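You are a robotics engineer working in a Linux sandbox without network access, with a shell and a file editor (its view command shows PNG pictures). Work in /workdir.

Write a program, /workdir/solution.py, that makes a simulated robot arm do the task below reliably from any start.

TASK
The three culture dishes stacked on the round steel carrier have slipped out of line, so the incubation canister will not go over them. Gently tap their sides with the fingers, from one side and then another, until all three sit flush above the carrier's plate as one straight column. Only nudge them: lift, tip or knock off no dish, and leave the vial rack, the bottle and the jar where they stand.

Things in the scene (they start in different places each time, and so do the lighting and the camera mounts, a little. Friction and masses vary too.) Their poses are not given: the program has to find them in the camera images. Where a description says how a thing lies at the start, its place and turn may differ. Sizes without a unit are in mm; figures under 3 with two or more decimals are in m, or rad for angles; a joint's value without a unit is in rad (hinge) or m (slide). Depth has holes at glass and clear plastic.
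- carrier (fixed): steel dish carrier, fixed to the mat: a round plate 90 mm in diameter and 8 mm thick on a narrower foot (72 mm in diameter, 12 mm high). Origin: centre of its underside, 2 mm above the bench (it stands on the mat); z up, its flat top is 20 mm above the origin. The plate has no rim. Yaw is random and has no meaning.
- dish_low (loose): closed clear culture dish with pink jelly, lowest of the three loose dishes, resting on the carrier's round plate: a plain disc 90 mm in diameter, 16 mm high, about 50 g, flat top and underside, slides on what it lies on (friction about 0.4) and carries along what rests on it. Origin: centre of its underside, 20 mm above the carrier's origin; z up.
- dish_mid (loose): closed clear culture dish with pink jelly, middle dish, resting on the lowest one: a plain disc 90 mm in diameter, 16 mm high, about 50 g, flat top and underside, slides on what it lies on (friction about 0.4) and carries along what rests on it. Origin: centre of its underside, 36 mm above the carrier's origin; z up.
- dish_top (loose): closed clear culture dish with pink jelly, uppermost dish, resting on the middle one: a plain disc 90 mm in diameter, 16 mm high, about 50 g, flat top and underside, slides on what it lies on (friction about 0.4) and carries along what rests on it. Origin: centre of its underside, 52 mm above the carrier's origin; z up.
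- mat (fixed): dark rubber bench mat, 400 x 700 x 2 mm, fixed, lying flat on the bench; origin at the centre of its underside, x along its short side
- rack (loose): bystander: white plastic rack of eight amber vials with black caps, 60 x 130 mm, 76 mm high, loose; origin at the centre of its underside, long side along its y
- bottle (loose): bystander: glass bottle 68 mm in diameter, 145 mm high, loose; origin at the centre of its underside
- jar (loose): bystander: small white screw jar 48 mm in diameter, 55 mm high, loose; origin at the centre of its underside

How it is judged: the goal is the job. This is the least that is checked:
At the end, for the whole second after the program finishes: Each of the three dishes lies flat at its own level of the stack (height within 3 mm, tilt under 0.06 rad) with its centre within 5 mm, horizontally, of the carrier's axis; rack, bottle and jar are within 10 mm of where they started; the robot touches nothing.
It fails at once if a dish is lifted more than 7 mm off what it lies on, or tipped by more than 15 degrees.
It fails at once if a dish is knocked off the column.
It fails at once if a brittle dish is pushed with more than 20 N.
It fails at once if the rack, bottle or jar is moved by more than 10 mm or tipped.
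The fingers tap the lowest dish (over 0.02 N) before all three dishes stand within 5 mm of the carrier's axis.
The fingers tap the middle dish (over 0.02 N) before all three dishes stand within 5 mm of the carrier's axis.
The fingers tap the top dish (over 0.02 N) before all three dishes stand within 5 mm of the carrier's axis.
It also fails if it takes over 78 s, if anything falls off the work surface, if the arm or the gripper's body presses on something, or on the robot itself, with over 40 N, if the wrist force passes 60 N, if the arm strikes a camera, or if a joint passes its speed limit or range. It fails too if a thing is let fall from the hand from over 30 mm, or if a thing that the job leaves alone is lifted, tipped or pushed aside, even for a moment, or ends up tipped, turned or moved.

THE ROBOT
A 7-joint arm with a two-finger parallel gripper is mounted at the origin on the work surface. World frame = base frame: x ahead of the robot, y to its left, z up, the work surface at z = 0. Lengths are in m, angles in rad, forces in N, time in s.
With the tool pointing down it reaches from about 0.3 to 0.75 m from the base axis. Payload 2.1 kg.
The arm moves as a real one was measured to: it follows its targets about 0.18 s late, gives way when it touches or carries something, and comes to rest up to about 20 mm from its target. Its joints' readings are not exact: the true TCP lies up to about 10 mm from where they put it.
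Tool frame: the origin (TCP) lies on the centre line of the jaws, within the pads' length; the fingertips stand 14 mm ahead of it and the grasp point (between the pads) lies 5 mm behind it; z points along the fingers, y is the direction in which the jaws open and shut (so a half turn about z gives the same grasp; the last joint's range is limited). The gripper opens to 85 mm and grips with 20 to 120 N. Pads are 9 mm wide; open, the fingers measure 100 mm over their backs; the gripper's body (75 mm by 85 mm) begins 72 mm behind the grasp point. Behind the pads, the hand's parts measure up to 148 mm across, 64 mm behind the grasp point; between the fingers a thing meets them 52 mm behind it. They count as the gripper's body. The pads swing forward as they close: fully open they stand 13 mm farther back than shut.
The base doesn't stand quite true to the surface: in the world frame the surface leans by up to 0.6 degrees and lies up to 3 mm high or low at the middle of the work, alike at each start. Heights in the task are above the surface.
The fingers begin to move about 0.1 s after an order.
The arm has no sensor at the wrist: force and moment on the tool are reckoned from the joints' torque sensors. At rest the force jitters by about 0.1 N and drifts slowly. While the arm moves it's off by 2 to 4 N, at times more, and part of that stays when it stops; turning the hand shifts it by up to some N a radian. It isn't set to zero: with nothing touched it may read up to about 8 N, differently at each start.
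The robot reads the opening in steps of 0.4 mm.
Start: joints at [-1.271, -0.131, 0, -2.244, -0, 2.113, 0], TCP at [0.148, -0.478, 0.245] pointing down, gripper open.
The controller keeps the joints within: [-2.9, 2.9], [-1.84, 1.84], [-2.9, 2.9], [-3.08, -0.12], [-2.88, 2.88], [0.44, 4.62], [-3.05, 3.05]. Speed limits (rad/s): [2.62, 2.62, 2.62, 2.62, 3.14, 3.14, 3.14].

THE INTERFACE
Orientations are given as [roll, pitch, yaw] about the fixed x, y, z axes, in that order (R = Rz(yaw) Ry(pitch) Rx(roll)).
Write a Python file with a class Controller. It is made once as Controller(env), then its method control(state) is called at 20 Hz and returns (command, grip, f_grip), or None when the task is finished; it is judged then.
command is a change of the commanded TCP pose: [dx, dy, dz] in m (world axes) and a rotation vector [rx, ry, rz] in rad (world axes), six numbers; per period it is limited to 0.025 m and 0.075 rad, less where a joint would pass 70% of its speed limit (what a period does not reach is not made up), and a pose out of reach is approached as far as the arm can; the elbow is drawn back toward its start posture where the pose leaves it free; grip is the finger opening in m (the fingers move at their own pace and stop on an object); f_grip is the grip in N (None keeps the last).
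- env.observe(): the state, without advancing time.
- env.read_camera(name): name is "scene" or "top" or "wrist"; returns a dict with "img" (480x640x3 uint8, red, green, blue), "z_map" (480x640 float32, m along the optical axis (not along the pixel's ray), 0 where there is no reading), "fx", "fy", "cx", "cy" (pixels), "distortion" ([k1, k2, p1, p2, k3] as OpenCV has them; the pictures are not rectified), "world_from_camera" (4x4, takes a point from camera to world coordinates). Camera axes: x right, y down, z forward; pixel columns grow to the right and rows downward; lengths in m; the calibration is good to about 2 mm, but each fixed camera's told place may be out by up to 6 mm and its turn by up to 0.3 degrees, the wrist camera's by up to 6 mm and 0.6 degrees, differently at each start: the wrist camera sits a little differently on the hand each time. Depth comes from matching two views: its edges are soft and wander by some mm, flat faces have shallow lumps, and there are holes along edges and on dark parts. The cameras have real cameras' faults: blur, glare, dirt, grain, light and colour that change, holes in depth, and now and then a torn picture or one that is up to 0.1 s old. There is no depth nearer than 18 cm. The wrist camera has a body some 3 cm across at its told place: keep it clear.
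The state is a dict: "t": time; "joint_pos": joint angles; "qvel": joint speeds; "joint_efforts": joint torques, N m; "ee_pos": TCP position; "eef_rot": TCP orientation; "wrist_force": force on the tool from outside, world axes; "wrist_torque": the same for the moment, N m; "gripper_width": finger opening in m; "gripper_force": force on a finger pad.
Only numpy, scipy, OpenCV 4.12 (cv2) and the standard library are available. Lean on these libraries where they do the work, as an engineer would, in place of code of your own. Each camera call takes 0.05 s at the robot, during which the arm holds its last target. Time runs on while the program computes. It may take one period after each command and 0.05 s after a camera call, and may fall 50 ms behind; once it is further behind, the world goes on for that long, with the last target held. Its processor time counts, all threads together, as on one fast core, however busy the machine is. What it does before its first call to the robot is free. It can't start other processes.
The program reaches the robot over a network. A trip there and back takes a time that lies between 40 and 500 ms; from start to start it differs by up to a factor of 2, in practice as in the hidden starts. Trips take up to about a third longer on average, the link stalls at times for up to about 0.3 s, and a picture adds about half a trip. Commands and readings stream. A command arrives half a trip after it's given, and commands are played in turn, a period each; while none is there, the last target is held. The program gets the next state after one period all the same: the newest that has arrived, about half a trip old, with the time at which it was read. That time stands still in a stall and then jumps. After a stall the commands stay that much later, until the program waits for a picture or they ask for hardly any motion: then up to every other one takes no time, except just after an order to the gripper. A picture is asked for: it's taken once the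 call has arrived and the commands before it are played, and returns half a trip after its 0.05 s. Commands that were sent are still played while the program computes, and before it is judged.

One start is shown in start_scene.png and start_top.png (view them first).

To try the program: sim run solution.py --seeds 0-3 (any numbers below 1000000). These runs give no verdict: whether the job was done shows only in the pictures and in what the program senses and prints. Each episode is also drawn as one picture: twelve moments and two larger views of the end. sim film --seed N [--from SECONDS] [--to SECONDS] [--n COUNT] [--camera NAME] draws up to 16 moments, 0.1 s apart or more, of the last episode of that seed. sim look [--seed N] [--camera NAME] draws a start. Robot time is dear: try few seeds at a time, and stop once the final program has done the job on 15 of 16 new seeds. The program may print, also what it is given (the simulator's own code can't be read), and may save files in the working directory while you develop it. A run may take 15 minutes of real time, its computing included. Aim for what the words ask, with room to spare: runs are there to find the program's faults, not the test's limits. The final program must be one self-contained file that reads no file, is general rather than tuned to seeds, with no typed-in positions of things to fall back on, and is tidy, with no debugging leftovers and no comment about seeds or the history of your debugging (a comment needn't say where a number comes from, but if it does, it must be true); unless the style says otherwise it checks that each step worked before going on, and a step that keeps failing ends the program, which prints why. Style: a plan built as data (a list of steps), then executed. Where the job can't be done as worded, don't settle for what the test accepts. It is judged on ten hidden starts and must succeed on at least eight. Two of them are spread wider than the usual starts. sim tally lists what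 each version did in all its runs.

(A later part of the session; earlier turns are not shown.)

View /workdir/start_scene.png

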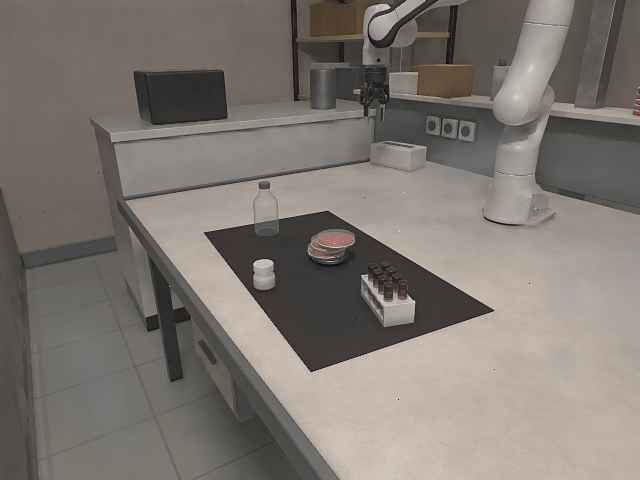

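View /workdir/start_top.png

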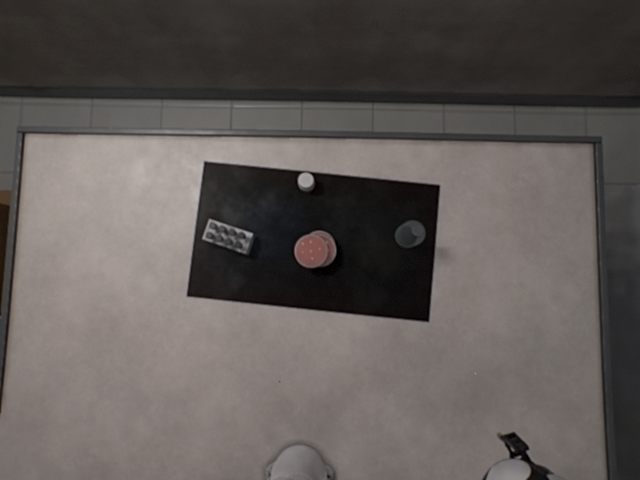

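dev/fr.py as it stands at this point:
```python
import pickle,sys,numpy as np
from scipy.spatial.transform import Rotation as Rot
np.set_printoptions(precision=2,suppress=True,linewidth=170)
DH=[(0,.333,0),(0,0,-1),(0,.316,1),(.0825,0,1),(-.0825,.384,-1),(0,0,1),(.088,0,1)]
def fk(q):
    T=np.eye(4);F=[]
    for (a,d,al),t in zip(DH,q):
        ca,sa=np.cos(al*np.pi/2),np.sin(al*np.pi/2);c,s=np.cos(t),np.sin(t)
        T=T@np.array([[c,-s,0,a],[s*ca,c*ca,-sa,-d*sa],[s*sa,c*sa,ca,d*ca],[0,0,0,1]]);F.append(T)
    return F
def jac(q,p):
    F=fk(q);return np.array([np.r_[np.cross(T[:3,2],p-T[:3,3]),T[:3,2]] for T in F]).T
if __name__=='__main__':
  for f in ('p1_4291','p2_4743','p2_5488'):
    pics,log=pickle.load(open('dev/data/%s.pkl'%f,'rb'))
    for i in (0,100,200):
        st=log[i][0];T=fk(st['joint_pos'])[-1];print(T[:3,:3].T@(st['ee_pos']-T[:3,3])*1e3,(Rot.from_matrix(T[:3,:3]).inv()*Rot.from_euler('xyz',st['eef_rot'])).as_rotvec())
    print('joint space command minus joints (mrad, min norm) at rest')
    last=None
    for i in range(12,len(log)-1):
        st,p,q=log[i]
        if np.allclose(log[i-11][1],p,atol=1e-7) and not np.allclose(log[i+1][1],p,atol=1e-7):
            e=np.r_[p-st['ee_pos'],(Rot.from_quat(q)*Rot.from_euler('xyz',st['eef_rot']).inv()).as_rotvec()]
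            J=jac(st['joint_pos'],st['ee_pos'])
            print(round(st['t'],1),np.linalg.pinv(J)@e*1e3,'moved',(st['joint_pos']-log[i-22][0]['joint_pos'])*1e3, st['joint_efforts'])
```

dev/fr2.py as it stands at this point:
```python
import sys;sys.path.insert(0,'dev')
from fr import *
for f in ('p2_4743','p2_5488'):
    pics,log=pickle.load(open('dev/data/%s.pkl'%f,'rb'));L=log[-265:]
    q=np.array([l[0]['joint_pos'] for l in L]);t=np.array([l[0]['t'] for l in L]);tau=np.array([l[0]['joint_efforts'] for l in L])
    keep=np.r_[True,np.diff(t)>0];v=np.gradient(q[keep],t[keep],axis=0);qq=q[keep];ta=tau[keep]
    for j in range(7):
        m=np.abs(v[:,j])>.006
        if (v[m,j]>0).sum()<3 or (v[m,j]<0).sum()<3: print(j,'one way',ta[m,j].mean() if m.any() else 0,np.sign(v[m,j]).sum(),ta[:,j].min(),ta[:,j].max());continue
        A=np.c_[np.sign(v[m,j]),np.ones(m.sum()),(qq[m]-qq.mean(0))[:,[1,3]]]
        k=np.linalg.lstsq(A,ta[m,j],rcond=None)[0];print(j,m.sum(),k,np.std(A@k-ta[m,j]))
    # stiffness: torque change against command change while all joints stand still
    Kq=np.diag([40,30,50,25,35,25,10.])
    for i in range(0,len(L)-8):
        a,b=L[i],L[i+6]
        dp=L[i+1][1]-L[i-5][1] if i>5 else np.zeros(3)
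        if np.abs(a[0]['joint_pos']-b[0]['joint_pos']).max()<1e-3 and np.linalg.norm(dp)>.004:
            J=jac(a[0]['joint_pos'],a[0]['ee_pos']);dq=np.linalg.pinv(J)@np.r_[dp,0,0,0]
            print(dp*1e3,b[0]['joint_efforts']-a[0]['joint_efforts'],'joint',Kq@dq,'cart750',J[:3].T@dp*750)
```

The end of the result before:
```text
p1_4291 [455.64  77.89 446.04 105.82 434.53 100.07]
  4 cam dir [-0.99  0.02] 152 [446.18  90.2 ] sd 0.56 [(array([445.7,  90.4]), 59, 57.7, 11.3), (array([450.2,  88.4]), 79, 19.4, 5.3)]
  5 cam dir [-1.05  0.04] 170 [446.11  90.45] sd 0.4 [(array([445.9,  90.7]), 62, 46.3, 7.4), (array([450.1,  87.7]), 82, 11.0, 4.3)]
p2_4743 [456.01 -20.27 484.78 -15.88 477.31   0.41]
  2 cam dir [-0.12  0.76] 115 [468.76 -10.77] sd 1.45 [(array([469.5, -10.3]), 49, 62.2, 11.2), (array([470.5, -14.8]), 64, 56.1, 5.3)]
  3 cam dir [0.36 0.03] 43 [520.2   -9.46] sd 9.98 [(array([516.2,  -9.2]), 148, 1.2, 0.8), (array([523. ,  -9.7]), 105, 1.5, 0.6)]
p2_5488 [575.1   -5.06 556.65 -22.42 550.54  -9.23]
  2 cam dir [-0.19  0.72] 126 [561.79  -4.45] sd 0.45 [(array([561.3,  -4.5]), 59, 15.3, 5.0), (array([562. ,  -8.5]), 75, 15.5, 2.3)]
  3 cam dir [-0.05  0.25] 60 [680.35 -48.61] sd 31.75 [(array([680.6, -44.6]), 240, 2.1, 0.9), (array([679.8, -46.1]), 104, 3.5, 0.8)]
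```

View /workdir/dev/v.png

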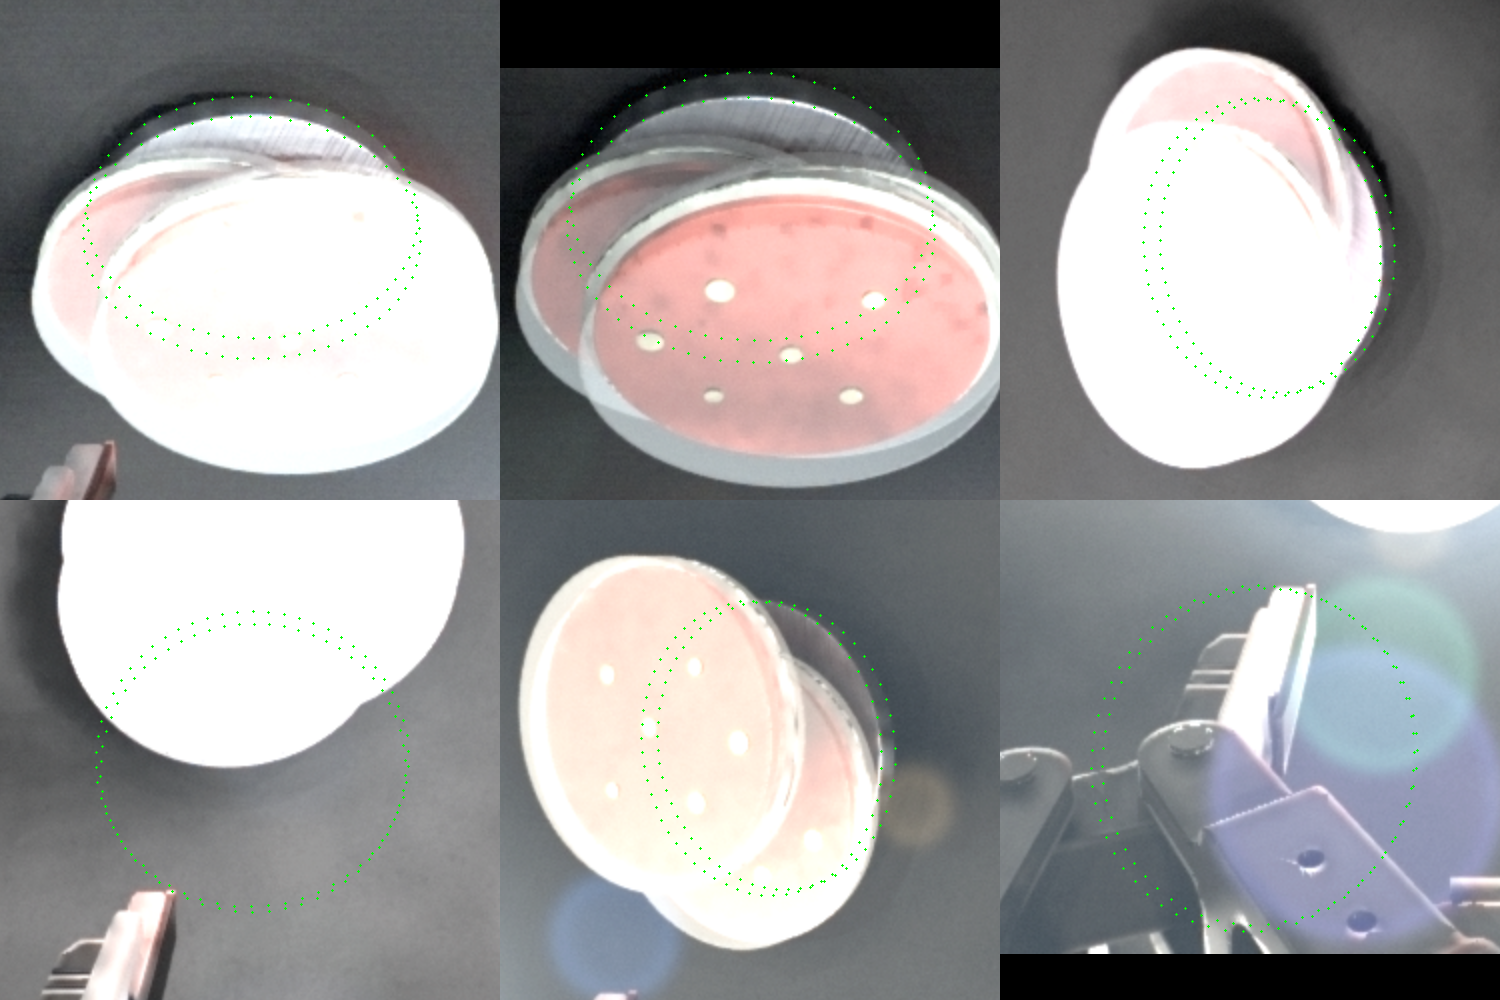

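```bash
cd /workdir; cat > dev/cov.py <<'E'
import sys;sys.path.insert(0,'dev')
from fr import *
TCP=np.eye(4);TCP[2,3]=.28443
M=np.eye(4);M[:3,:3]=Rot.from_rotvec([-0.2032,0.2012,-1.5625]).as_matrix();M[:3,3]=[-.0728,.0184,-.1579]
def tool(q): return fk(q)[-1]@TCP
def Rm(y,p): return Rot.from_euler('ZYX',[y,p,np.pi]).as_matrix()
def ik(p,y,pi):
    q=np.array([0,0,0,-2.3,0,2.3,-y]);R=Rm(y,pi)
    for _ in range(60):
        T=tool(q);e=np.r_[p-T[:3,3],Rot.from_matrix(R@T[:3,:3].T).as_rotvec()];q=q+.3*np.linalg.pinv(jac(q,T[:3,3]))@e
    return q
def view(r,y,pi,D=.3):
    a=M[:3,:3]@np.array([0,-.15,1]);a/=np.linalg.norm(a)
    return ik(np.array([r,0,.04])-Rm(y,-pi)@(M[:3,3]+a*D),y,-pi)
def X(r,t):
    E=np.eye(4);E[:3,:3]=Rot.from_rotvec(r).as_matrix();E[:3,3]=t;return E
def cal(y,q): return X(np.r_[y[13:15],0],[0,0,y[15]])@tool(q+y[:7])
def num(f,n): 
    f0=f(np.zeros(n));return np.array([(f(np.eye(n)[i]*1e-6)-f0)/1e-6 for i in range(n)]).T
r=.48
for S in ([(-1.65,.6),(0,0),(1.65,.6)],[(-1.65,.6),(-1.65,0),(1.65,.6)],[(-1.65,.6),(-1.4,0),(1.4,0),(1.65,.6)],[(-1.65,.6),(0,0),(1.65,.6),(1.65,0)],[(-1.65,.6),(0,0),(1.65,.6),(2.7,0)]):
    Q=[view(r,*s) for s in S];A=np.array([r,0,.06,1])
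    def f(y):
        o=[]
        for q in Q:
            T0=tool(q)@M;T=cal(y,q)@M@X(y[7:10],y[10:13]);p=T@np.linalg.inv(T0)@A
            o+=[(p[:3]-A[:3]-np.r_[y[16:18],0])/.0003,(T[:3,:3]@T0[2,:3])[:2]/.001]
        return np.concatenate(o+[y[:7]/.012,y[7:10]/.006,y[10:13]/.003,y[13:15]/.006,y[15:16]/.003])
    J=num(f,18);C=np.linalg.inv(J.T@J);out=[]
    for yaw in (-2.8,-1.5,0,1.5,2.8):
        q=ik(np.array([r-.028*np.cos(yaw),-.028*np.sin(yaw),.03]),yaw,0)
        G=num(lambda y:(cal(y,q)@[.028,0,-.015,1])[:3]-np.r_[y[16:18],0],18);out.append(np.sqrt(np.diag(G@C@G.T))*1e3)
    print(S,*out)
for r in (.36,.45,.55,.65):
    print(r)
    for y in (0,.8,1.2,1.65,2.2,2.85): print('  ',y,view(r,y,.6),view(r,y,0)[[3,6]],ik(np.array([r-.07*np.cos(y),-.07*np.sin(y),.03]),y,0)[[1,3,6]])
E
python3 dev/cov.py; for s in $(seq 5 24); do sim look --seed $s --camera top >/dev/null; done; python3 - <<'E'
import cv2,numpy as np
I=[cv2.imread('pics/look_%d.png'%i)[130:380,130:510] for i in range(5,25)]
cv2.imwrite('dev/v.png',np.vstack([np.hstack(I[i:i+4]) for i in range(0,20,4)]))
E
```

View /workdir/dev/v.png

```text
[(-1.65, 0.6), (0, 0), (1.65, 0.6)] [0.41 0.53 1.09] [0.5  0.57 1.15] [0.52 0.51 1.19] [0.47 0.45 1.14] [0.4  0.5  1.09]
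[(-1.65, 0.6), (-1.65, 0), (1.65, 0.6)] [0.5  0.46 1.03] [0.62 0.5  1.09] [0.61 0.47 1.13] [0.52 0.42 1.07] [0.47 0.45 1.02]
[(-1.65, 0.6), (-1.4, 0), (1.4, 0), (1.65, 0.6)] [0.32 0.37 0.76] [0.38 0.37 0.78] [0.39 0.37 0.82] [0.38 0.32 0.78] [0.32 0.35 0.76]
[(-1.65, 0.6), (0, 0), (1.65, 0.6), (1.65, 0)] [0.32 0.39 0.77] [0.38 0.4  0.79] [0.39 0.39 0.82] [0.4  0.34 0.79] [0.33 0.37 0.77]
[(-1.65, 0.6), (0, 0), (1.65, 0.6), (2.7, 0)] [0.3  0.4  0.69] [0.36 0.41 0.71] [0.36 0.4  0.73] [0.36 0.35 0.71] [0.3  0.38 0.69]
0.36
   0 [ 0.08 -1.39  0.07 -3.45  0.01  2.65  0.1 ] [-2.64  0.04] [-0.21 -3.07  0.  ]
   0.8 [-0.13 -0.92 -0.38 -3.15  0.4   2.46 -1.49] [-2.71 -0.71] [-0.14 -2.99 -0.93]
   1.2 [-0.13 -0.58 -0.4  -2.89  0.49  2.23 -1.99] [-2.76 -1.11] [-0.08 -2.91 -1.37]
   1.65 [-0.16 -0.26 -0.32 -2.6   0.46  1.97 -2.38] [-2.81 -1.57] [-0.01 -2.81 -1.84]
   2.2 [-0.16 -0.01 -0.19 -2.3   0.32  1.76 -2.7 ] [-2.87 -2.15] [ 0.06 -2.71 -2.35]
   2.85 [-0.07  0.16 -0.07 -2.07  0.09  1.63 -3.03] [-2.88 -2.86] [ 0.11 -2.64 -2.9 ]
0.45
   0 [-0.   -0.59  0.08 -3.15 -0.01  3.17  0.08] [-2.36  0.04] [ 0.01 -2.79  0.  ]
   0.8 [ 0.11 -0.51 -0.38 -2.9   0.71  2.62 -1.65] [-2.44 -0.72] [ 0.06 -2.71 -0.93]
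   1.2 [-0.07 -0.27 -0.32 -2.64  0.69  2.25 -2.06] [-2.49 -1.11] [ 0.12 -2.63 -1.37]
   1.65 [-0.17 -0.02 -0.23 -2.34  0.57  1.96 -2.36] [-2.55 -1.57] [ 0.18 -2.53 -1.82]
   2.2 [-0.18  0.23 -0.13 -1.99  0.37  1.7  -2.66] [-2.61 -2.16] [ 0.25 -2.42 -2.33]
   2.85 [-0.08  0.41 -0.05 -1.7   0.11  1.52 -3.01] [-2.63 -2.86] [ 0.3  -2.34 -2.89]
0.55
   0 [-0.1  -0.22  0.13 -2.85 -0.08  3.23  0.12] [-2.    0.03] [ 0.22 -2.47  0.  ]
   0.8 [ 0.05 -0.16 -0.23 -2.58  0.95  2.57 -1.76] [-2.1  -0.72] [ 0.27 -2.39 -0.92]
   1.2 [-0.13  0.01 -0.18 -2.34  0.79  2.22 -2.04] [-2.16 -1.12] [ 0.32 -2.3  -1.34]
   1.65 [-0.21  0.24 -0.13 -2.01  0.61  1.9  -2.3 ] [-2.23 -1.58] [ 0.39 -2.19 -1.8 ]
   2.2 [-0.2   0.51 -0.07 -1.56  0.39  1.57 -2.58] [-2.29 -2.16] [ 0.46 -2.06 -2.31]
   2.85 [-0.09  0.79 -0.03 -1.08  0.12  1.28 -2.97] [-2.31 -2.86] [ 0.52 -1.96 -2.89]
0.65
   0 [ 0.03  0.05 -0.04 -2.53 -0.28  3.17  0.27] [-1.55  0.03] [ 0.43 -2.11  0.  ]
   0.8 [-0.1   0.11 -0.05 -2.27  0.94  2.53 -1.7 ] [-1.68 -0.73] [ 0.49 -2.02 -0.9 ]
   1.2 [-0.2   0.26 -0.06 -2.01  0.78  2.18 -1.95] [-1.76 -1.12] [ 0.54 -1.92 -1.32]
   1.65 [-0.25  0.51 -0.05 -1.6   0.6   1.81 -2.18] [-1.84 -1.58] [ 0.62 -1.78 -1.77]
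   2.2 [-0.24  0.95 -0.01 -0.83  0.39  1.31 -2.43] [-1.92 -2.16] [ 0.71 -1.61 -2.29]
   2.85 [ 2.94  9.32  0.31  9.2  -3.13 -7.04 -2.66] [-1.94 -2.86] [ 0.79 -1.48 -2.88]
```

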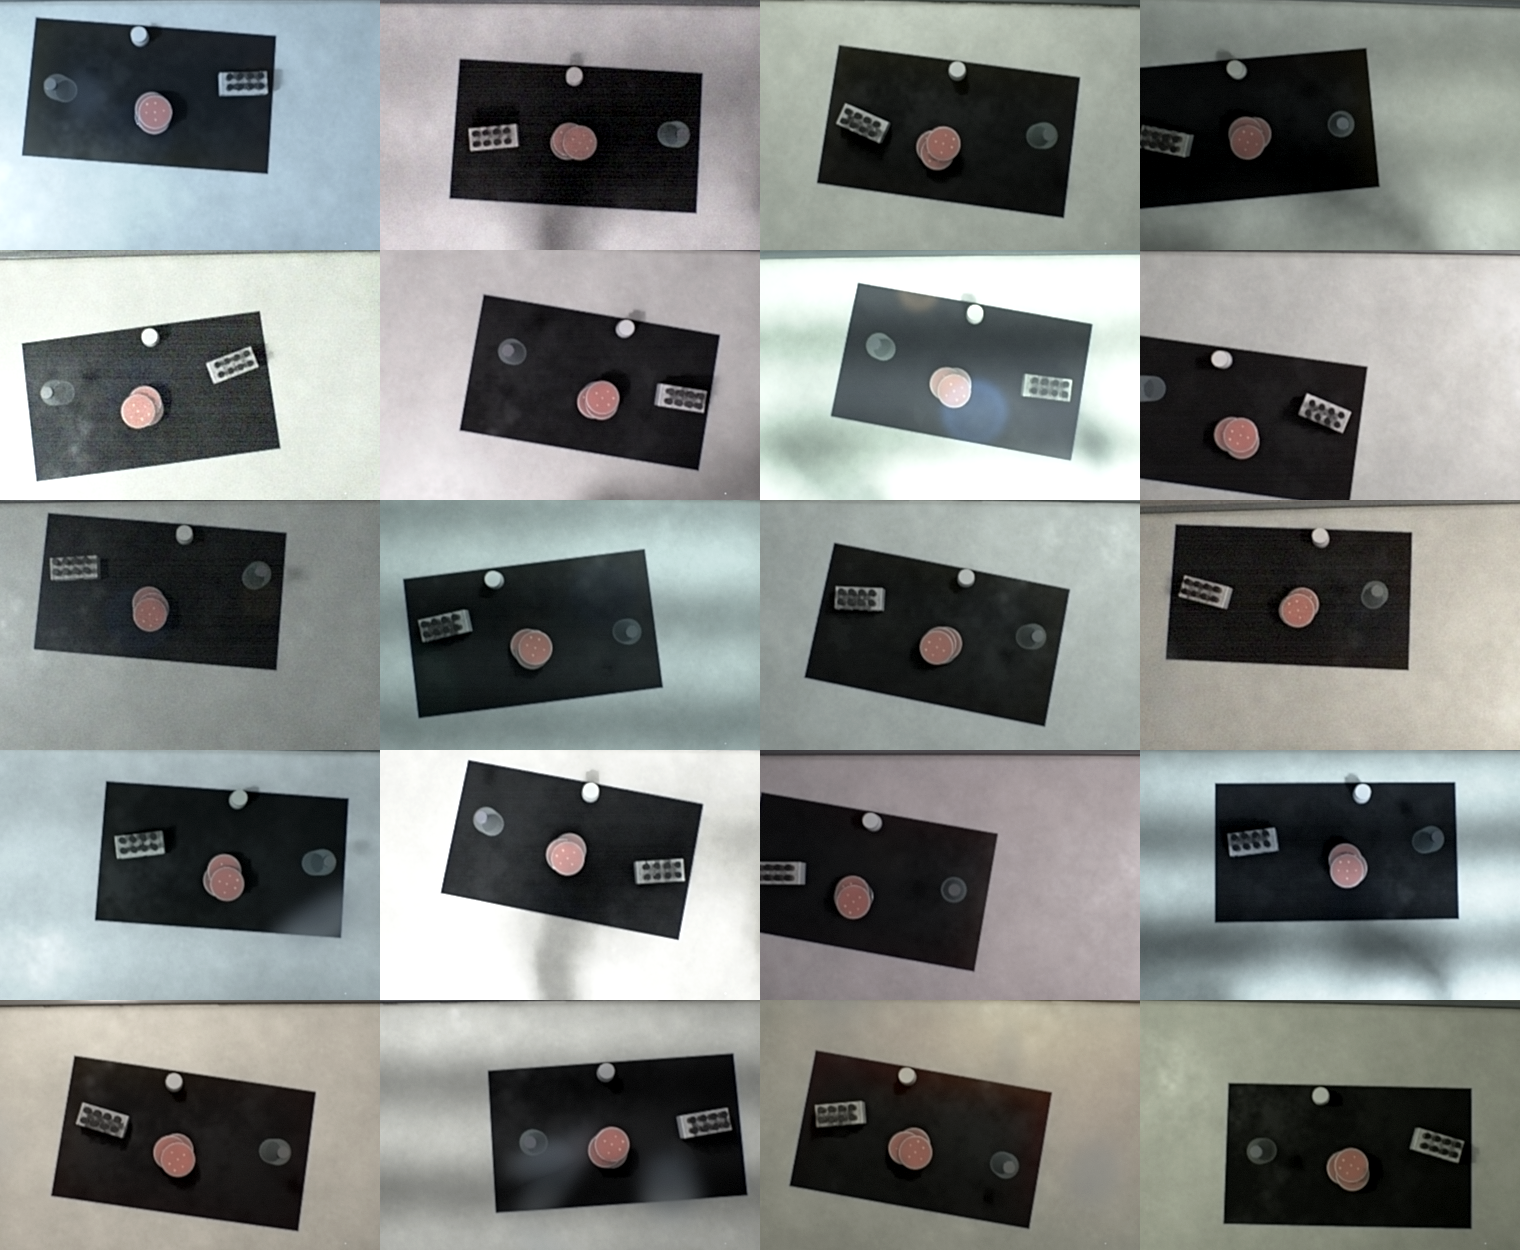

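```bash
cd /workdir; cat > solution.py <<'E'
"""Tap three stacked culture dishes into one column above their carrier's plate.

The two open fingers, pointing down, form a V that is tall enough to meet all three dishes.  A tap
slides that V in sideways and stops it where it would just touch a column standing on the carrier's
axis.  A dish carries along those above it, so the dishes are centred from the lowest up, each from
the side on which it sticks out, and the wrist camera measures the stack again after every tap.
The same pictures calibrate the joints' zero points and the camera's mount.

Lengths are in m and angles in rad.  Heights are above the mat.
"""
from collections import deque, namedtuple

import cv2
import numpy as np
from scipy import ndimage
from scipy.optimize import least_squares
from scipy.spatial.transform import Rotation

# The stack
RADIUS = 0.045
PLATE_SPAN = (0.012, 0.020)
DISH_SPANS = ((0.020, 0.036), (0.036, 0.052), (0.052, 0.068))
DISH_NAMES = ("lowest", "middle", "top")
LOW, MID, TOP = range(3)
STACK_MIDDLE = 0.044
OUTLINE_RADIUS = 0.0447                  # of a dish, through the outermost pixels of its depth hole
RIM_RADIUS, RIM_HEIGHT = 0.0457, 0.0057  # the thin ring around a dish that does return depth

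# The arm: modified Denavit-Hartenberg rows (a, d, alpha), and how it yields and sticks
LINKS = ((0, 0.333, 0), (0, 0, -np.pi / 2), (0, 0.316, np.pi / 2), (0.0825, 0, np.pi / 2),
         (-0.0825, 0.384, -np.pi / 2), (0, 0, np.pi / 2), (0.088, 0.28443, np.pi / 2))
JOINT_STIFFNESS = np.diag([40.0, 30, 50, 25, 35, 25, 10])
TOOL_STIFFNESS = np.diag([400.0, 400, 400, 15, 15, 15])
JOINT_FRICTION = np.array([0.9, 1.2, 0.9, 1.1, 0.8, 0.55, 0.5])
JOINT_SPEEDS = np.array([2.62, 2.62, 2.62, 2.62, 3.14, 3.14, 3.14])
PERIOD = 0.05

# The fingers
OPENING = 0.076          # wide enough that the pads' edges touch a dish before any other part
GRIP_FORCE = 20.0
TIP_AHEAD = 0.0036       # fingertips ahead of the TCP at that opening
PAD_HALF_WIDTH = 0.0045
FINGER_HALF_WIDTH, FINGER_THICKNESS = 0.009, 0.013

# Tapping
TIP_ABOVE_SUPPORT = 0.005  # fingertips above whatever the lowest dish to be touched lies on
HOVER_HEIGHT = 0.105
STANDOFF = 0.008           # gap between fingers and dishes on the way down
MAX_YAW = 2.8              # from the heading of the stack; the last joint ends soon after
FORCE_LIMIT = 12.0
CENTRED = 0.002            # a dish farther than this from the axis is tapped
CLOSE_PAIR = 0.0105        # a dish this near the one below could get into line without a tap

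# Looking: a view is (yaw from the heading of the stack, tilt)
VIEW_DISTANCE = 0.30
VIEW_TILT = 0.6
VIEW_YAWS = (1.2, 2.1)   # range in which the arm can hold that tilt
VIEW_ROW = 140           # picture row on which the stack is put ...
FINGER_ROW = 272         # ... to keep it clear of the fingers, which begin below this one
SURVEY = ((-1.65, VIEW_TILT), (0.0, 0.0), (1.65, VIEW_TILT))
TRAVEL_HEIGHT = 0.25

TIME_LIMIT = 76.0
TAP_TIME = 14.0


class Failure(Exception):
    """A step did not work; the text says why."""


# ---------------------------------------------------------------- geometry

def transform(shift=(0, 0, 0), rotvec=(0, 0, 0)):
    pose = np.eye(4)
    pose[:3, :3] = cv2.Rodrigues(np.array(rotvec, float))[0]
    pose[:3, 3] = shift
    return pose


def twist(start, end):
    """Shift and rotation vector, in world axes, that take one pose to another."""
    turn = Rotation.from_matrix(end[:3, :3] @ start[:3, :3].T)
    return np.r_[end[:3, 3] - start[:3, 3], turn.as_rotvec()]


def displaced(pose, change):
    result = transform(pose[:3, 3] + change[:3], change[3:])
    result[:3, :3] = result[:3, :3] @ pose[:3, :3]
    return result


def hand_pose(waypoint):
    """Pose of the TCP at (x, y, z, yaw, tilt); a tilt leans the hand toward its camera's side."""
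    pose = transform(waypoint[:3])
    pose[:3, :3] = Rotation.from_euler("ZYX", [waypoint[3], -waypoint[4], np.pi]).as_matrix()
    return pose


def link_frames(joints):
    """Frames of the seven links, for joints of shape (..., 7).  The last one is the TCP's."""
    frames, frame = [], np.eye(4)
    for (a, d, alpha), angle in zip(LINKS, np.moveaxis(joints, -1, 0)):
        turn = np.tile(np.eye(4), np.shape(angle) + (1, 1))
        turn[..., 0, 0] = turn[..., 1, 1] = np.cos(angle)
        turn[..., 1, 0] = np.sin(angle)
        turn[..., 0, 1] = -np.sin(angle)
        turn[..., 2, 3] = d
        frame = frame @ transform((a, 0, 0), (alpha, 0, 0)) @ turn
        frames.append(frame)
    return frames


def jacobian(joints):
    frames = np.array(link_frames(joints))
    axes, origins = frames[:, :3, 2], frames[:, :3, 3]
    return np.hstack([np.cross(axes, origins[-1] - origins), axes]).T


def direction(angle):
    return np.array([np.cos(angle), np.sin(angle)])


def wrapped(angle):
    return (angle + np.pi) % (2 * np.pi) - np.pi


# ---------------------------------------------------------------- pictures

def pixel_rays(picture):
    """The ray (x, y, 1) of every pixel, in camera axes."""
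    matrix = np.array([[picture["fx"], 0, picture["cx"]], [0, picture["fy"], picture["cy"]], [0, 0, 1]])
    maps = cv2.initInverseRectificationMap(matrix, np.array(picture["distortion"], float), None,
                                           np.eye(3), picture["z_map"].shape[::-1], cv2.CV_32FC1)
    return np.dstack([*maps, np.ones_like(maps[0])])


def find_jelly(picture):
    """Rough place of the stack: the pinkest dish-sized patch within the arm's reach."""
    camera = np.array(picture["world_from_camera"])
    rays = pixel_rays(picture) @ camera[:3, :3].T
    places = camera[:2, 3] + rays[..., :2] / rays[..., 2:] * (DISH_SPANS[TOP][0] - camera[2, 3])
    distance = np.linalg.norm(places, axis=2)
    in_reach = (distance > 0.3) & (distance < 0.75) & (places[..., 0] > 0.2)
    colour = cv2.blur(picture["img"].astype(np.float32), (3, 3))
    grey = colour.mean(axis=2)
    bench = np.median(colour[in_reach & (grey >= np.median(grey[in_reach]))], axis=0)
    red, green, blue = np.moveaxis(colour / bench, 2, 0)
    dish_pixels = RADIUS * picture["fx"] / camera[2, 3]
    pink = red - np.maximum(green, blue)
    patch = cv2.GaussianBlur(pink, (0, 0), dish_pixels / 2) - cv2.GaussianBlur(pink, (0, 0), dish_pixels * 2)
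    best = np.unravel_index(np.argmax(patch * in_reach), patch.shape)
    if patch[best] < 0.04:
        raise Failure("the top camera shows no pink dishes")
    return places[best]


def thinned(items, count):
    return items[::len(items) // count + 1]


def disc(radius):
    return cv2.getStructuringElement(cv2.MORPH_ELLIPSE, (2 * radius + 1, 2 * radius + 1))


class Sight:
    """What one wrist picture shows of the mat, the dishes and the plate, in camera axes.

    The clear dishes leave a sharp hole in the depth map, whose edge is their common outline.
    Inside it only their thin rims return depth.  The plate is what stands up beside the hole.
    """

    def __init__(self, picture, rays, joints, near):
        told = np.array(picture["world_from_camera"])
        self.joints = np.array(joints)
        self.mount = np.linalg.inv(link_frames(self.joints)[-1]) @ told
        self.anchor = None                 # the top dish's centre in camera axes, once fitted
        self.rotation = self.origin = None

        depth = picture["z_map"]
        self._fit_mat(picture["img"][::4, ::4], rays[::4, ::4], depth[::4, ::4], told, near)
        rays, depth = rays[:FINGER_ROW], depth[:FINGER_ROW]
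        valid = depth > 0
        height = self.camera_height + depth * (rays @ self.up)
        world_rays = rays @ told[:3, :3].T
        places = told[:2, 3] + world_rays[..., :2] / world_rays[..., 2:] * (STACK_MIDDLE - self.camera_height)
        distance = np.linalg.norm(places - near, axis=2)

        dishes = self._dish_mask(valid, height, distance)
        edge = dishes & ~ndimage.binary_erosion(dishes, border_value=1)
        self.outline = thinned(rays[edge], 200)
        self.rims = [thinned(rays[dishes & valid & (np.abs(height - bottom - RIM_HEIGHT) < 0.003)], 60)
                     for bottom, _ in DISH_SPANS]

        beside = valid & (distance < 0.1) & (cv2.dilate(dishes.astype(np.uint8), disc(4)) == 0)
        raised = beside & (height > PLATE_SPAN[0] / 2) & (height < PLATE_SPAN[1] + 0.005)
        self.plate_edge = rays[raised & ndimage.binary_dilation(beside & (height <= PLATE_SPAN[0] / 2))]

    def _fit_mat(self, image, rays, depth, told, near):
        points = rays * depth[..., None]
        world = points @ told[:3, :3].T + told[:3, 3]
        around = (depth > 0) & (np.linalg.norm(world[..., :2] - near, axis=2) < 0.14) & (world[..., 2] < 0.04)
        if around.sum() < 500:
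            raise Failure("the wrist camera gets too little depth from the mat")
        grey = image.mean(axis=2)
        around &= grey < np.median(grey[around]) + 40
        points, level = points[around].astype(float), world[around][:, 2]
        flat = np.abs(level - np.median(level)) < 0.005
        for _ in range(3):
            middle = points[flat].mean(axis=0)
            normal = np.linalg.svd(points[flat] - middle, full_matrices=False)[2][2]
            flat = np.abs((points - middle) @ normal) < 0.002
        self.up = -normal * np.sign(normal @ middle)
        self.camera_height = -self.up @ middle

    @staticmethod
    def _dish_mask(valid, height, distance):
        hole = cv2.morphologyEx((~valid).astype(np.uint8), cv2.MORPH_OPEN, np.ones((2, 2), np.uint8)) > 0
        hole = ndimage.binary_dilation(hole) & ~valid
        bridged = cv2.morphologyEx(hole.astype(np.uint8), cv2.MORPH_CLOSE, disc(4)) > 0
        solid = ndimage.binary_fill_holes(hole | (bridged & (height > PLATE_SPAN[0])))
        labels, _ = ndimage.label(cv2.morphologyEx(solid.astype(np.uint8), cv2.MORPH_OPEN, disc(8)))
        central = labels[(distance < RADIUS) & (labels > 0)]
        if len(central) < 3000:
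            raise Failure("the wrist camera does not show the dishes")
        return labels == np.bincount(central).argmax()

    def place(self, camera):
        """Take the camera's heading and place from a pose, and its lean and height from the mat."""
        level = Rotation.align_vectors([0, 0, 1], camera[:3, :3] @ self.up)[0].as_matrix()
        self.rotation = level @ camera[:3, :3]
        self.origin = np.r_[camera[:2, 3], self.camera_height]

    def slopes(self, rays):
        """Horizontal run per unit of height of each ray."""
        world = rays @ self.rotation.T
        return world[:, :2] / world[:, 2:]


# ---------------------------------------------------------------- fitting discs to rays

def passing_distance(origin, slopes, centre, span):
    """How near each ray comes to an upright axis while it is between two heights."""
    start = origin[:2] + slopes * (span[0] - origin[2]) - np.asarray(centre)[..., None, :]
    run = slopes * (span[1] - span[0])
    share = np.clip(-(start * run).sum(-1) / ((run * run).sum(-1) + 1e-12), 0, 1)
    return np.linalg.norm(start + run * share[..., None], axis=-1)


def outline_misses(origin, slopes, centre, dish):
    return passing_distance(origin, slopes, centre, DISH_SPANS[dish]) - OUTLINE_RADIUS


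def rim_misses(origin, slopes, centre, dish):
    points = origin[:2] + slopes * (DISH_SPANS[dish][0] + RIM_HEIGHT - origin[2])
    return np.linalg.norm(points - np.asarray(centre)[..., None, :], axis=-1) - RIM_RADIUS


def agreement(misses):
    return np.clip(1 - np.abs(misses) / 0.003, 0, 1).sum(-1)


def grid_around(centre):
    steps = np.arange(-0.045, 0.0451, 0.0025)
    return centre + np.stack(np.meshgrid(steps, steps), axis=-1).reshape(-1, 2)


def search_dish(sights, dish, others, near):
    """The place for a dish that lies inside all outlines and explains most that others do not."""
    grid = grid_around(near)
    score = np.zeros(len(grid))
    for sight in sights:
        slopes = sight.slopes(sight.outline[::3])
        unexplained = np.ones(len(slopes), bool)
        for other, centre in others.items():
            unexplained &= outline_misses(sight.origin, slopes, centre, other) > 0.002
        misses = outline_misses(sight.origin, slopes, grid, dish)
        score += agreement(misses[:, unexplained]) - 2 * np.clip(-misses / 0.003 - 1, 0, 1).sum(-1)
        score += agreement(rim_misses(sight.origin, sight.slopes(sight.rims[dish][::2]), grid, dish))
    return grid[np.argmax(score)]


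def firmness(fit, columns):
    """How many points hold a fitted centre in its least well held direction."""
    rows = fit.jac[:, columns]
    return np.linalg.eigvalsh(rows.T @ rows)[0]


def fit_dishes(sights, near):
    """Centres of the three dishes and how firmly each is held.  Corrects the sights' places."""
    with_rim = [sight for sight in sights if len(sight.rims[TOP]) > 25]
    if not with_rim:
        raise Failure("no picture shows the top dish's rim")
    tops = [search_dish([sight], TOP, {}, near) for sight in with_rim]
    found = {TOP: np.mean(tops, axis=0)}
    if len(tops) > 1:
        for sight, top in zip(with_rim, tops):
            sight.origin[:2] += found[TOP] - top
    for dish in (LOW, MID, LOW):
        found.pop(dish, None)
        found[dish] = search_dish(sights, dish, found, near)
    slopes = [(sight.slopes(sight.outline), [sight.slopes(rim) for rim in sight.rims]) for sight in sights]

    def misses(millimetres):
        centres, shifts = millimetres[:6].reshape(3, 2) / 1000, millimetres[6:].reshape(-1, 3) / 1000
        parts = [(shifts * [0.2, 0.2, 1]).ravel()]
        for sight, shift, (outline, rims) in zip(sights, shifts, slopes):
            origin = sight.origin + shift
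            parts.append(np.min([outline_misses(origin, outline, centres[k], k) for k in range(3)], axis=0))
            parts += [0.5 * rim_misses(origin, rims[k], centres[k], k) for k in range(3)]
        return np.concatenate(parts) * 1000

    guess = np.r_[found[LOW], found[MID], found[TOP], np.zeros(3 * len(sights))] * 1000
    for loss, scale in (("soft_l1", 1.0), ("cauchy", 0.6)):
        fit = least_squares(misses, guess, loss=loss, f_scale=scale, ftol=1e-3, max_nfev=12)
        guess = fit.x
    if np.mean(np.abs(fit.fun) < 1.0) < 0.7:
        raise Failure("the pictures do not fit three stacked dishes")
    centres = fit.x[:6].reshape(3, 2) / 1000
    for sight, shift in zip(sights, fit.x[6:].reshape(-1, 3) / 1000):
        sight.anchor = (np.r_[centres[TOP], STACK_MIDDLE] - sight.origin - shift) @ sight.rotation
    return centres, [firmness(fit, slice(2 * k, 2 * k + 2)) for k in range(3)]


def fit_plate(sights, near):
    """Centre of the plate and how firmly it is held."""
    edges = [(sight.origin, sight.slopes(sight.plate_edge)) for sight in sights]

    def misses(centre, step=1):
        return np.concatenate([passing_distance(origin, slopes[::step], centre, PLATE_SPAN) - RADIUS
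                               for origin, slopes in edges], axis=-1)

    if len(misses(near)) < 30:
        return near, 0.0
    grid = grid_around(near)
    guess = grid[np.argmax(agreement(misses(grid, step=5)))]
    fit = least_squares(lambda millimetres: misses(millimetres / 1000) * 1000, guess * 1000,
                        loss="soft_l1", f_scale=1.5)
    return fit.x / 1000, firmness(fit, slice(0, 2))


class Scene:
    """The arm's calibration and the places of dishes and plate, in a frame that lies on the mat."""

    # Expected size of the errors: joints' zero points, camera's shift and turn, base's lean and height
    PRIOR = np.r_[[0.012] * 7, [0.003] * 3, [0.006] * 3, 0.006, 0.006, 0.004]

    def __init__(self, near):
        self.errors = np.zeros(len(self.PRIOR))
        self.looks = []                    # one list of sights for each time the dishes lay still
        self.dishes = np.tile(near, (3, 1))
        self.axis = np.array(near)
        self.unseen = []

    def tcp(self, joints, errors=None):
        """Where the TCP truly is at these joint readings."""
        errors = self.errors if errors is None else errors
        base = transform((0, 0, errors[15]), (errors[13], errors[14], 0))
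        return base @ link_frames(joints + errors[:7])[-1]

    def cameras(self, sights, errors):
        tcps = self.tcp(np.array([sight.joints for sight in sights]), errors)
        return tcps @ np.array([sight.mount for sight in sights]) @ transform(errors[7:10], errors[10:13])

    def update(self):
        """Fit everything to the pictures taken so far."""
        latest = self.looks[-1]
        for _ in range(2 if len(self.looks) == 1 else 1):
            for sight, camera in zip(latest, self.cameras(latest, self.errors)):
                sight.place(camera)
            centres, held = fit_dishes(latest, self.dishes.mean(axis=0))
            self.dishes = centres - centres[TOP] + self._calibrate()
        self.axis, plate_held = fit_plate(sum(self.looks, []), self.dishes.mean(axis=0))
        self.unseen = [f"{name} dish" for name, value in zip(DISH_NAMES, held) if value < 0.7]
        if plate_held < 6:
            self.unseen.append("plate")

    def _calibrate(self):
        """Make all sights agree on the mat and, within a look, on the top dish; return its last place."""
        sights = sum(self.looks, [])
        look_of = np.repeat(np.arange(len(self.looks)), [len(look) for look in self.looks])
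        same_look = look_of[:, None] == look_of
        average = same_look / same_look.sum(axis=1, keepdims=True)
        anchors = np.array([np.r_[sight.anchor, 1] for sight in sights])
        ups = np.array([np.r_[sight.up, 0] for sight in sights])

        def misses(scaled):
            cameras = self.cameras(sights, scaled * self.PRIOR)
            seen, up = np.einsum("nij,nj->ni", cameras, anchors), np.einsum("nij,nj->ni", cameras, ups)
            return np.r_[(seen - average @ seen)[:, :2].ravel() / 0.0003, (seen[:, 2] - STACK_MIDDLE) / 0.0005,
                         up[:, :2].ravel() / 0.001, scaled]

        self.errors = self.PRIOR * least_squares(misses, self.errors / self.PRIOR, loss="soft_l1",
                                                 f_scale=3.0, ftol=1e-4).x
        cameras = self.cameras(sights, self.errors)
        tops = average @ np.einsum("nij,nj->ni", cameras, anchors)[:, :2]
        for sight, camera, top in zip(sights, cameras, tops):
            sight.place(camera)
            sight.origin = np.r_[top, STACK_MIDDLE] - sight.rotation @ sight.anchor
        return tops[-1]

    def offset(self, dish):
        return float(np.linalg.norm(self.dishes[dish] - self.axis))


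# ---------------------------------------------------------------- moving

class Servo:
    """Turns wanted poses into commands, leaning against the joints' friction so that they arrive."""

    LEAN = 0.8               # share of the friction to take away; under 1, so that nothing overshoots
    STUCK_ERROR = np.array([1, 1, 1, 1, 2, 2, 4]) * 0.001   # joint error at which the lean is nearly full
    GAIN = 1.5               # 1/s, for the error that remains
    METRIC = np.array([1, 1, 1, 0.15, 0.15, 0.15])          # weighs rad against m

    def __init__(self, state):
        self.trail = deque(maxlen=14)      # recent wanted poses; the lagging arm is somewhere among them
        self.reset(state)

    def reset(self, state):
        """Take the resting arm's pose for the commanded one."""
        self.sent = link_frames(np.array(state["joint_pos"]))[-1]
        self.lean, self.trim = np.zeros(6), np.zeros(6)
        self.time = state["t"]

    def command(self, state, wanted):
        joints = np.array(state["joint_pos"])
        pose, jac = link_frames(joints)[-1], jacobian(joints)
        inverse = np.linalg.pinv(jac)

        torque = self.LEAN * JOINT_FRICTION * np.tanh(inverse @ twist(pose, wanted) / self.STUCK_ERROR)
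        stiffness = (JOINT_STIFFNESS + jac.T @ TOOL_STIFFNESS @ jac) @ inverse
        self.lean += 0.5 * (np.linalg.lstsq(stiffness, torque, rcond=None)[0] - self.lean)

        self.trail.append(wanted)
        elapsed, self.time = min(state["t"] - self.time, 2 * PERIOD), state["t"]
        behind, ahead = twist(pose, self.trail[0]), twist(pose, wanted)
        path = (ahead - behind) * self.METRIC
        if np.linalg.norm(path) < 0.04:
            share = np.clip(-(behind * self.METRIC) @ path / (path @ path + 1e-12), 0, 1)
            error = np.clip(behind + share * (ahead - behind), -0.003 / self.METRIC, 0.003 / self.METRIC)
            self.trim = np.clip(self.trim + self.GAIN * elapsed * error, -0.01 / self.METRIC, 0.01 / self.METRIC)

        step = twist(self.sent, displaced(wanted, self.lean + self.trim))
        step /= max(1, np.linalg.norm(step[:3]) / 0.024, np.linalg.norm(step[3:]) / 0.072,
                    np.max(np.abs(inverse @ step) / (0.62 * JOINT_SPEEDS * PERIOD)))
        self.sent = displaced(self.sent, step)
        return step


def smooth_path(start, legs):
    """One waypoint per period along legs of (waypoint, speed), with ends and corners rounded."""
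    rounding = 7
    points = [np.tile(start, (rounding // 2 + 1, 1))]
    for end, speed in legs:
        change = end - points[-1][-1]
        duration = max(np.linalg.norm(change[:3]) / speed, np.linalg.norm(change[3:]) / 1.25)
        points.append(np.linspace(points[-1][-1], end, int(duration / PERIOD) + 2)[1:])
    points.append(np.tile(points[-1][-1], (rounding // 2, 1)))
    return ndimage.uniform_filter1d(np.vstack(points), rounding, axis=0, mode="nearest")[1:]


def seat_distance(opening):
    """From the TCP to the centre of a dish that touches both pads' leading edges."""
    return PAD_HALF_WIDTH + np.sqrt(RADIUS ** 2 - (opening / 2) ** 2)


def run_up(end, yaw, dishes):
    """How far behind a tap's end the fingers can go down clear of these dishes."""
    ahead, side = direction(yaw), direction(yaw + np.pi / 2)
    along, across = (dishes - end) @ ahead, np.abs((dishes - end) @ side)
    beside = np.clip(np.abs(across - (OPENING + FINGER_THICKNESS) / 2) - FINGER_THICKNESS / 2, 0, RADIUS)
    return max(np.max(np.sqrt((RADIUS + STANDOFF) ** 2 - beside ** 2) + FINGER_HALF_WIDTH - along), 0.02)


# ---------------------------------------------------------------- the job

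Step = namedtuple("Step", "name action arguments tries")


class Controller:
    def __init__(self, env):
        self.env = env
        self.state = self.servo = self.scene = self.waypoint = None
        self.heading = 0.0
        self.rays = self.mount = self.aim = None
        self.plan = [
            Step("find the stack", self.find_stack, (), 3),
            Step("move above the stack", self.approach, (), 2),
            Step("measure the stack", self.survey, (), 2),
            Step("tap the top dish by itself if need be", self.tap_if_close, (TOP,), 2),
            Step("tap the middle dish by itself if need be", self.tap_if_close, (MID,), 2),
            Step("centre the lowest dish", self.centre, (LOW,), 3),
            Step("centre the middle dish", self.centre, (MID,), 3),
            Step("centre the top dish", self.centre, (TOP,), 3),
            Step("check the column", self.straighten, (), 3),
        ]
        self.commands = self.execute()

    def control(self, state):
        self.state = state
        command = next(self.commands, None)
        return None if command is None else (command, OPENING, GRIP_FORCE)

    def execute(self):
        self.servo = Servo(self.state)
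        self.waypoint = np.r_[self.state["ee_pos"], self.state["eef_rot"][2], 0.0]
        for step in self.plan:
            for attempt in range(1, step.tries + 1):
                try:
                    yield from step.action(*step.arguments)
                    break
                except Failure as failure:
                    print(f"{step.name}, try {attempt} of {step.tries}: {failure}")
            else:
                print(f"Stopped: could not {step.name}.")
                return
        print(f"Done after {self.state['t']:.1f} s: {self.summary()}")

    def summary(self):
        offsets = (f"{name} {1000 * self.scene.offset(k):.1f} mm" for k, name in enumerate(DISH_NAMES))
        return "from the axis: " + ", ".join(offsets)

    # Steps

    def find_stack(self):
        yield np.zeros(6)
        self.scene = Scene(find_jelly(self.env.read_camera("top")))
        self.heading = np.arctan2(self.scene.axis[1], self.scene.axis[0])
        picture = self.env.read_camera("wrist")
        self.rays = pixel_rays(picture)
        self.mount = np.linalg.inv(self.scene.tcp(self.joints())) @ picture["world_from_camera"]
        self.aim = self.rays[VIEW_ROW, self.rays.shape[1] // 2]

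    def approach(self):
        view = self.view_waypoint(*SURVEY[0])
        above = np.r_[view[:2] - 0.1 * direction(self.heading + np.pi / 2), TRAVEL_HEIGHT, view[3:]]
        yield from self.move([(above, 0.4), (view, 0.3)])
        yield from self.settle(0.005)

    def survey(self):
        self.scene.looks = []
        yield from self.look(SURVEY)

    def tap_if_close(self, dish):
        """Line a dish up with the one below if it could otherwise be carried into line untouched."""
        below = self.scene.dishes[dish - 1]
        if np.linalg.norm(self.scene.dishes[dish] - below) < CLOSE_PAIR:
            before = self.scene.dishes[dish]
            yaw = self.tap_yaw(before, below)
            yield from self.tap(below + 0.001 * direction(self.heading + yaw), yaw, lowest=dish)
            if np.linalg.norm(self.scene.dishes[dish] - before) < 0.0005:
                raise Failure("the tap did not move the dish")

    def centre(self, dish):
        if self.scene.offset(dish) > CENTRED:
            yield from self.tap(self.scene.axis, self.tap_yaw(self.scene.dishes[dish], self.scene.axis), LOW)
            if self.scene.offset(dish) > 1.25 * CENTRED:
                raise Failure("not yet in line; " + self.summary())

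    def straighten(self):
        """A tap may have shifted a dish that was centred before."""
        for dish in (LOW, MID, TOP):
            if self.scene.offset(dish) > 1.25 * CENTRED:
                yield from self.centre(dish)
        if max(map(self.scene.offset, (LOW, MID, TOP))) > 1.25 * CENTRED:
            raise Failure("not straight; " + self.summary())

    # Tapping

    def tap_yaw(self, start, end):
        yaw = wrapped(np.arctan2(end[1] - start[1], end[0] - start[0]) - self.heading)
        return np.clip(yaw, -MAX_YAW, MAX_YAW)

    def tap(self, target, yaw, lowest):
        """Nudge the dishes from `lowest` up until none sticks out from `target` on this side; look again."""
        if self.state["t"] > TIME_LIMIT - TAP_TIME:
            raise Failure("no time for another tap; " + self.summary())
        if abs(self.state["gripper_width"] - OPENING) > 0.002:
            raise Failure("the fingers are not at their opening")
        turn = self.heading + yaw
        end = target - seat_distance(self.state["gripper_width"]) * direction(turn)
        start = run_up(end, turn, self.scene.dishes[lowest:])
        level = DISH_SPANS[lowest][0] + TIP_ABOVE_SUPPORT

        def at(behind, tip_height):
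            return np.r_[end - behind * direction(turn), tip_height + TIP_AHEAD, turn, 0.0]

        yield from self.move([(at(start, HOVER_HEIGHT), 0.2)])
        yield from self.settle(0.003, rest=0.1)
        free, trouble = np.array(self.state["wrist_force"]), None
        try:
            yield from self.move([(at(start, level + 0.012), 0.09), (at(start, level), 0.04)], free)
            yield from self.settle(0.003, rest=0.1, free=free)
            yield from self.move([(at(0.006, level), 0.03), (at(0, level), 0.012)], free)
            yield from self.creep(direction(turn), free)
        except Failure as failure:
            trouble = failure
        behind = max((end - self.waypoint[:2]) @ direction(turn), 0.015)
        yield from self.move([(at(behind, self.waypoint[2] - TIP_AHEAD), 0.04), (at(behind, HOVER_HEIGHT), 0.15)])
        side = np.copysign(np.clip(abs(yaw), *VIEW_YAWS), yaw)
        yield from self.look([(side, VIEW_TILT), (side, 0.0)])
        if trouble:
            raise trouble

    def creep(self, ahead, free):
        """Let the fingers cover the last of their way; the next look tells how well they did."""
        for _ in range(int(2.0 / PERIOD)):
            error = self.error()[:2]
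            if error @ ahead < 0.0005:
                return
            yield self.follow(self.waypoint, free)

    # Looking

    def view_waypoint(self, yaw, tilt):
        orientation = (self.heading + yaw, tilt)
        camera = hand_pose(np.r_[0, 0, 0, orientation]) @ self.mount
        stack = camera[:3, 3] + camera[:3, :3] @ self.aim * VIEW_DISTANCE
        return np.r_[np.r_[self.scene.dishes.mean(axis=0), STACK_MIDDLE] - stack, orientation]

    def look(self, views):
        """Measure the stack from these views, and from further ones while a part stays hidden."""
        side = np.sign(views[-1][0])
        spare = [[(side * VIEW_YAWS[1], VIEW_TILT)], [(-side * VIEW_YAWS[0], VIEW_TILT)]]
        sights, reason = [], None
        for group in [views] + spare:
            self.scene.looks.append(sights)
            try:
                for view in group:
                    yield from self.move([(self.view_waypoint(*view), 0.25)])
                    yield from self.settle(0.006)
                    picture = self.env.read_camera("wrist")
                    joints = self.env.observe()["joint_pos"]
                    sights.append(Sight(picture, self.rays, joints, self.scene.dishes.mean(axis=0)))
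                self.scene.update()
                if not self.scene.unseen:
                    return
                reason = "cannot see the " + " and the ".join(self.scene.unseen)
            except Failure as failure:
                reason, sights = str(failure), []
            self.scene.looks.pop()
        raise Failure(reason)

    # Moving

    def joints(self):
        return np.array(self.state["joint_pos"])

    def error(self):
        return twist(self.scene.tcp(self.joints()), hand_pose(self.waypoint))

    def follow(self, waypoint, free=None):
        """The command for one period.  `free` is the force read with nothing touched, if it is watched."""
        if free is not None and np.linalg.norm(self.state["wrist_force"] - free) > FORCE_LIMIT:
            raise Failure("the fingers met something firm")
        self.waypoint = waypoint
        joints = self.joints()
        as_read = link_frames(joints)[-1] @ np.linalg.inv(self.scene.tcp(joints)) @ hand_pose(waypoint)
        return self.servo.command(self.state, as_read)

    def move(self, legs, free=None):
        for waypoint in smooth_path(self.waypoint, legs):
            yield self.follow(waypoint, free)

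    def settle(self, tolerance, rest=0.015, free=None):
        """Wait until the hand is near its waypoint and no joint is faster than `rest`."""
        for _ in range(int(3.0 / PERIOD)):
            near = np.linalg.norm(self.error() * Servo.METRIC) < tolerance
            if near and np.max(np.abs(self.state["qvel"])) < rest:
                return
            yield self.follow(self.waypoint, free)
        self.servo.reset(self.state)
        raise Failure("the arm does not come to rest where it is sent")
E
cat > dev/mk.py <<'E'
s=open('/workdir/solution.py').read()
s+='''

import pickle, time as _time
np.set_printoptions(precision=2,suppress=True,linewidth=170)
_C=Controller
class _Env:
    def __init__(s,env,o): s.env=env;s.o=o
    def observe(s): return s.env.observe()
    def read_camera(s,n):
        c=s.env.read_camera(n);s.o.pics.append((n,c,s.env.observe()));s.o.pl.append(len(s.o.scene.looks) if s.o.scene else 0);return c
_u=Scene.update
_fd=fit_dishes;_fp=fit_plate;_H={}
def fit_dishes(*a):
    r=_fd(*a);_H['d']=np.array(r[1]);return r
def fit_plate(*a):
    r=_fp(*a);_H['p']=r[1];return r
def _upd(s):
    t=_time.process_time();_u(s)
    print('  look t=%.1f'%_H['c'].state['t'],'axis',s.axis*1e3,'dishes',((s.dishes-s.axis)*1e3).ravel(),'held',_H['d'].round(1),round(_H['p'],1),'cpu %.2f'%(_time.process_time()-t))
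    if len(s.looks)==1: print('   err',s.errors*1e3)
Scene.update=_upd
class Controller(_C):
    def __init__(s,env):
        s.pics=[];s.pl=[];s.log=[];s.phase='';_H['c']=s;_C.__init__(s,_Env(env,s))
    def creep(s,a,f):
        t=s.state['t'];yield from _C.creep(s,a,f);e=s.error()*1e3
        print('  tap t=%.1f creep %.1f yaw %.2f short %.2f side %.2f z %.2f'%(s.state['t'],s.state['t']-t,s.waypoint[3]-s.heading,e[:2]@a,e[1]*a[0]-e[0]*a[1],e[2]),'rot',e[3:],'w',s.state['gripper_width'])
    def control(s,st):
        r=_C.control(s,st)
        if s.scene: s.log.append((st,s.waypoint.copy(),s.scene.tcp(s.joints()),s.servo.sent.copy(),s.servo.lean.copy(),s.servo.trim.copy()))
        if r is None:
            for n in ('scene','top'): s.env.read_camera(n)
            name='/workdir/dev/data/r_%s.pkl'%('%.0f_%.0f'%tuple(find_jelly(s.pics[0][1])*1e3) if s.scene else 'x')
            pickle.dump((s.pics,s.log,s.pl),open(name,'wb'));print(name)
        return r
'''
open('/workdir/dev/dbg.py','w').write(s)
E
cat > dev/off.py <<'E'
import sys,pickle,time;sys.path.insert(0,'.')
from solution import *
np.set_printoptions(precision=2,suppress=True,linewidth=170)
for f,idx in (('p1_4291',(0,4,5)),('p2_4743',(0,1,2)),('p2_5488',(0,1,2))):
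    pics,log=pickle.load(open('dev/data/%s.pkl'%f,'rb'));t=time.process_time()
    near=find_jelly(pics[0][1]);print(near,time.process_time()-t)
    W=[p for p in pics if p[0]=='wrist'];rays=pixel_rays(W[0][1]);sc=Scene(near);t=time.process_time()
    sc.looks=[[Sight(W[i][1],rays,W[i][2]['joint_pos'],near) for i in idx]];print('sight',time.process_time()-t);t=time.process_time()
    sc.update();print(sc.axis*1e3,((sc.dishes-sc.axis)*1e3).ravel(),sc.unseen,sc.errors*1e3,time.process_time()-t)
top=pics[0][1]
import solution
for i in [3,4]+list(range(5,25)):
    p=dict(top);p['img']=cv2.imread('pics/look_%d.png'%i)[...,::-1].copy();print(i,find_jelly(p)*1e3,end='; ')
E
OMP_NUM_THREADS=1 OPENBLAS_NUM_THREADS=1 python3 dev/off.py
```

```text
[0.43 0.11] 0.1509693780000001
sight 0.08717260400000004
[448.99  87.43] [  9.49 -12.45  -0.07  15.22 -11.47   9.83] [] [  0.    -0.89  -4.21  -1.44  17.73 -10.43 -12.07  -0.03  -1.91   1.63  -1.47   2.22  -2.5   -1.66   2.74  -7.6 ] 0.342798351
[0.47 0.  ] 0.12638980899999996
sight 0.07592280000000007
[464.56  -5.21] [-12.39  -9.61  16.42  -5.04   8.67  11.18] [] [ -0.     4.76   3.33   0.57  17.48 -10.43 -14.85  -0.39  -0.27   3.15  -2.66   2.09  -2.89   1.39   0.22  -6.91] 0.33920449900000005
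[ 0.55 -0.  ] 0.1182249849999999
sight 0.07049563700000006
[559.87  -1.32] [ 13.47  -0.38  -4.65 -17.83 -11.02  -4.85] [] [ -0.     9.73   3.41   5.15  16.12  -9.6  -17.92  -1.11  -0.45   0.7   -3.29  -2.73  -4.72  -2.62  -1.16  -5.36] 0.327670806
3 [550.53  -4.91]; 4 [605.37  12.63]; 5 [629.82  40.72]; 6 [551.55 -73.77]; 7 [542.74 -35.32]; 8 [553.37 165.59]; 9 [499.96  79.22]; 10 [ 530.53 -143.06]; 11 [567.82 -56.98]; 12 [424.91 184.05]; 13 [629.59  54.52]; 14 [530.67  38.71]; 15 [537.13 -27.15]; 16 [638.31  29.84]; 17 [ 583.11 -156.4 ]; 18 [647.92 -47.48]; 19 [525.32 205.99]; 20 [ 610.02 -106.19]; 21 [506.91 -22.16]; 22 [ 541.92 -170.63]; 23 [522.41  41.29]; 24 [ 483.56 -115.99];
```

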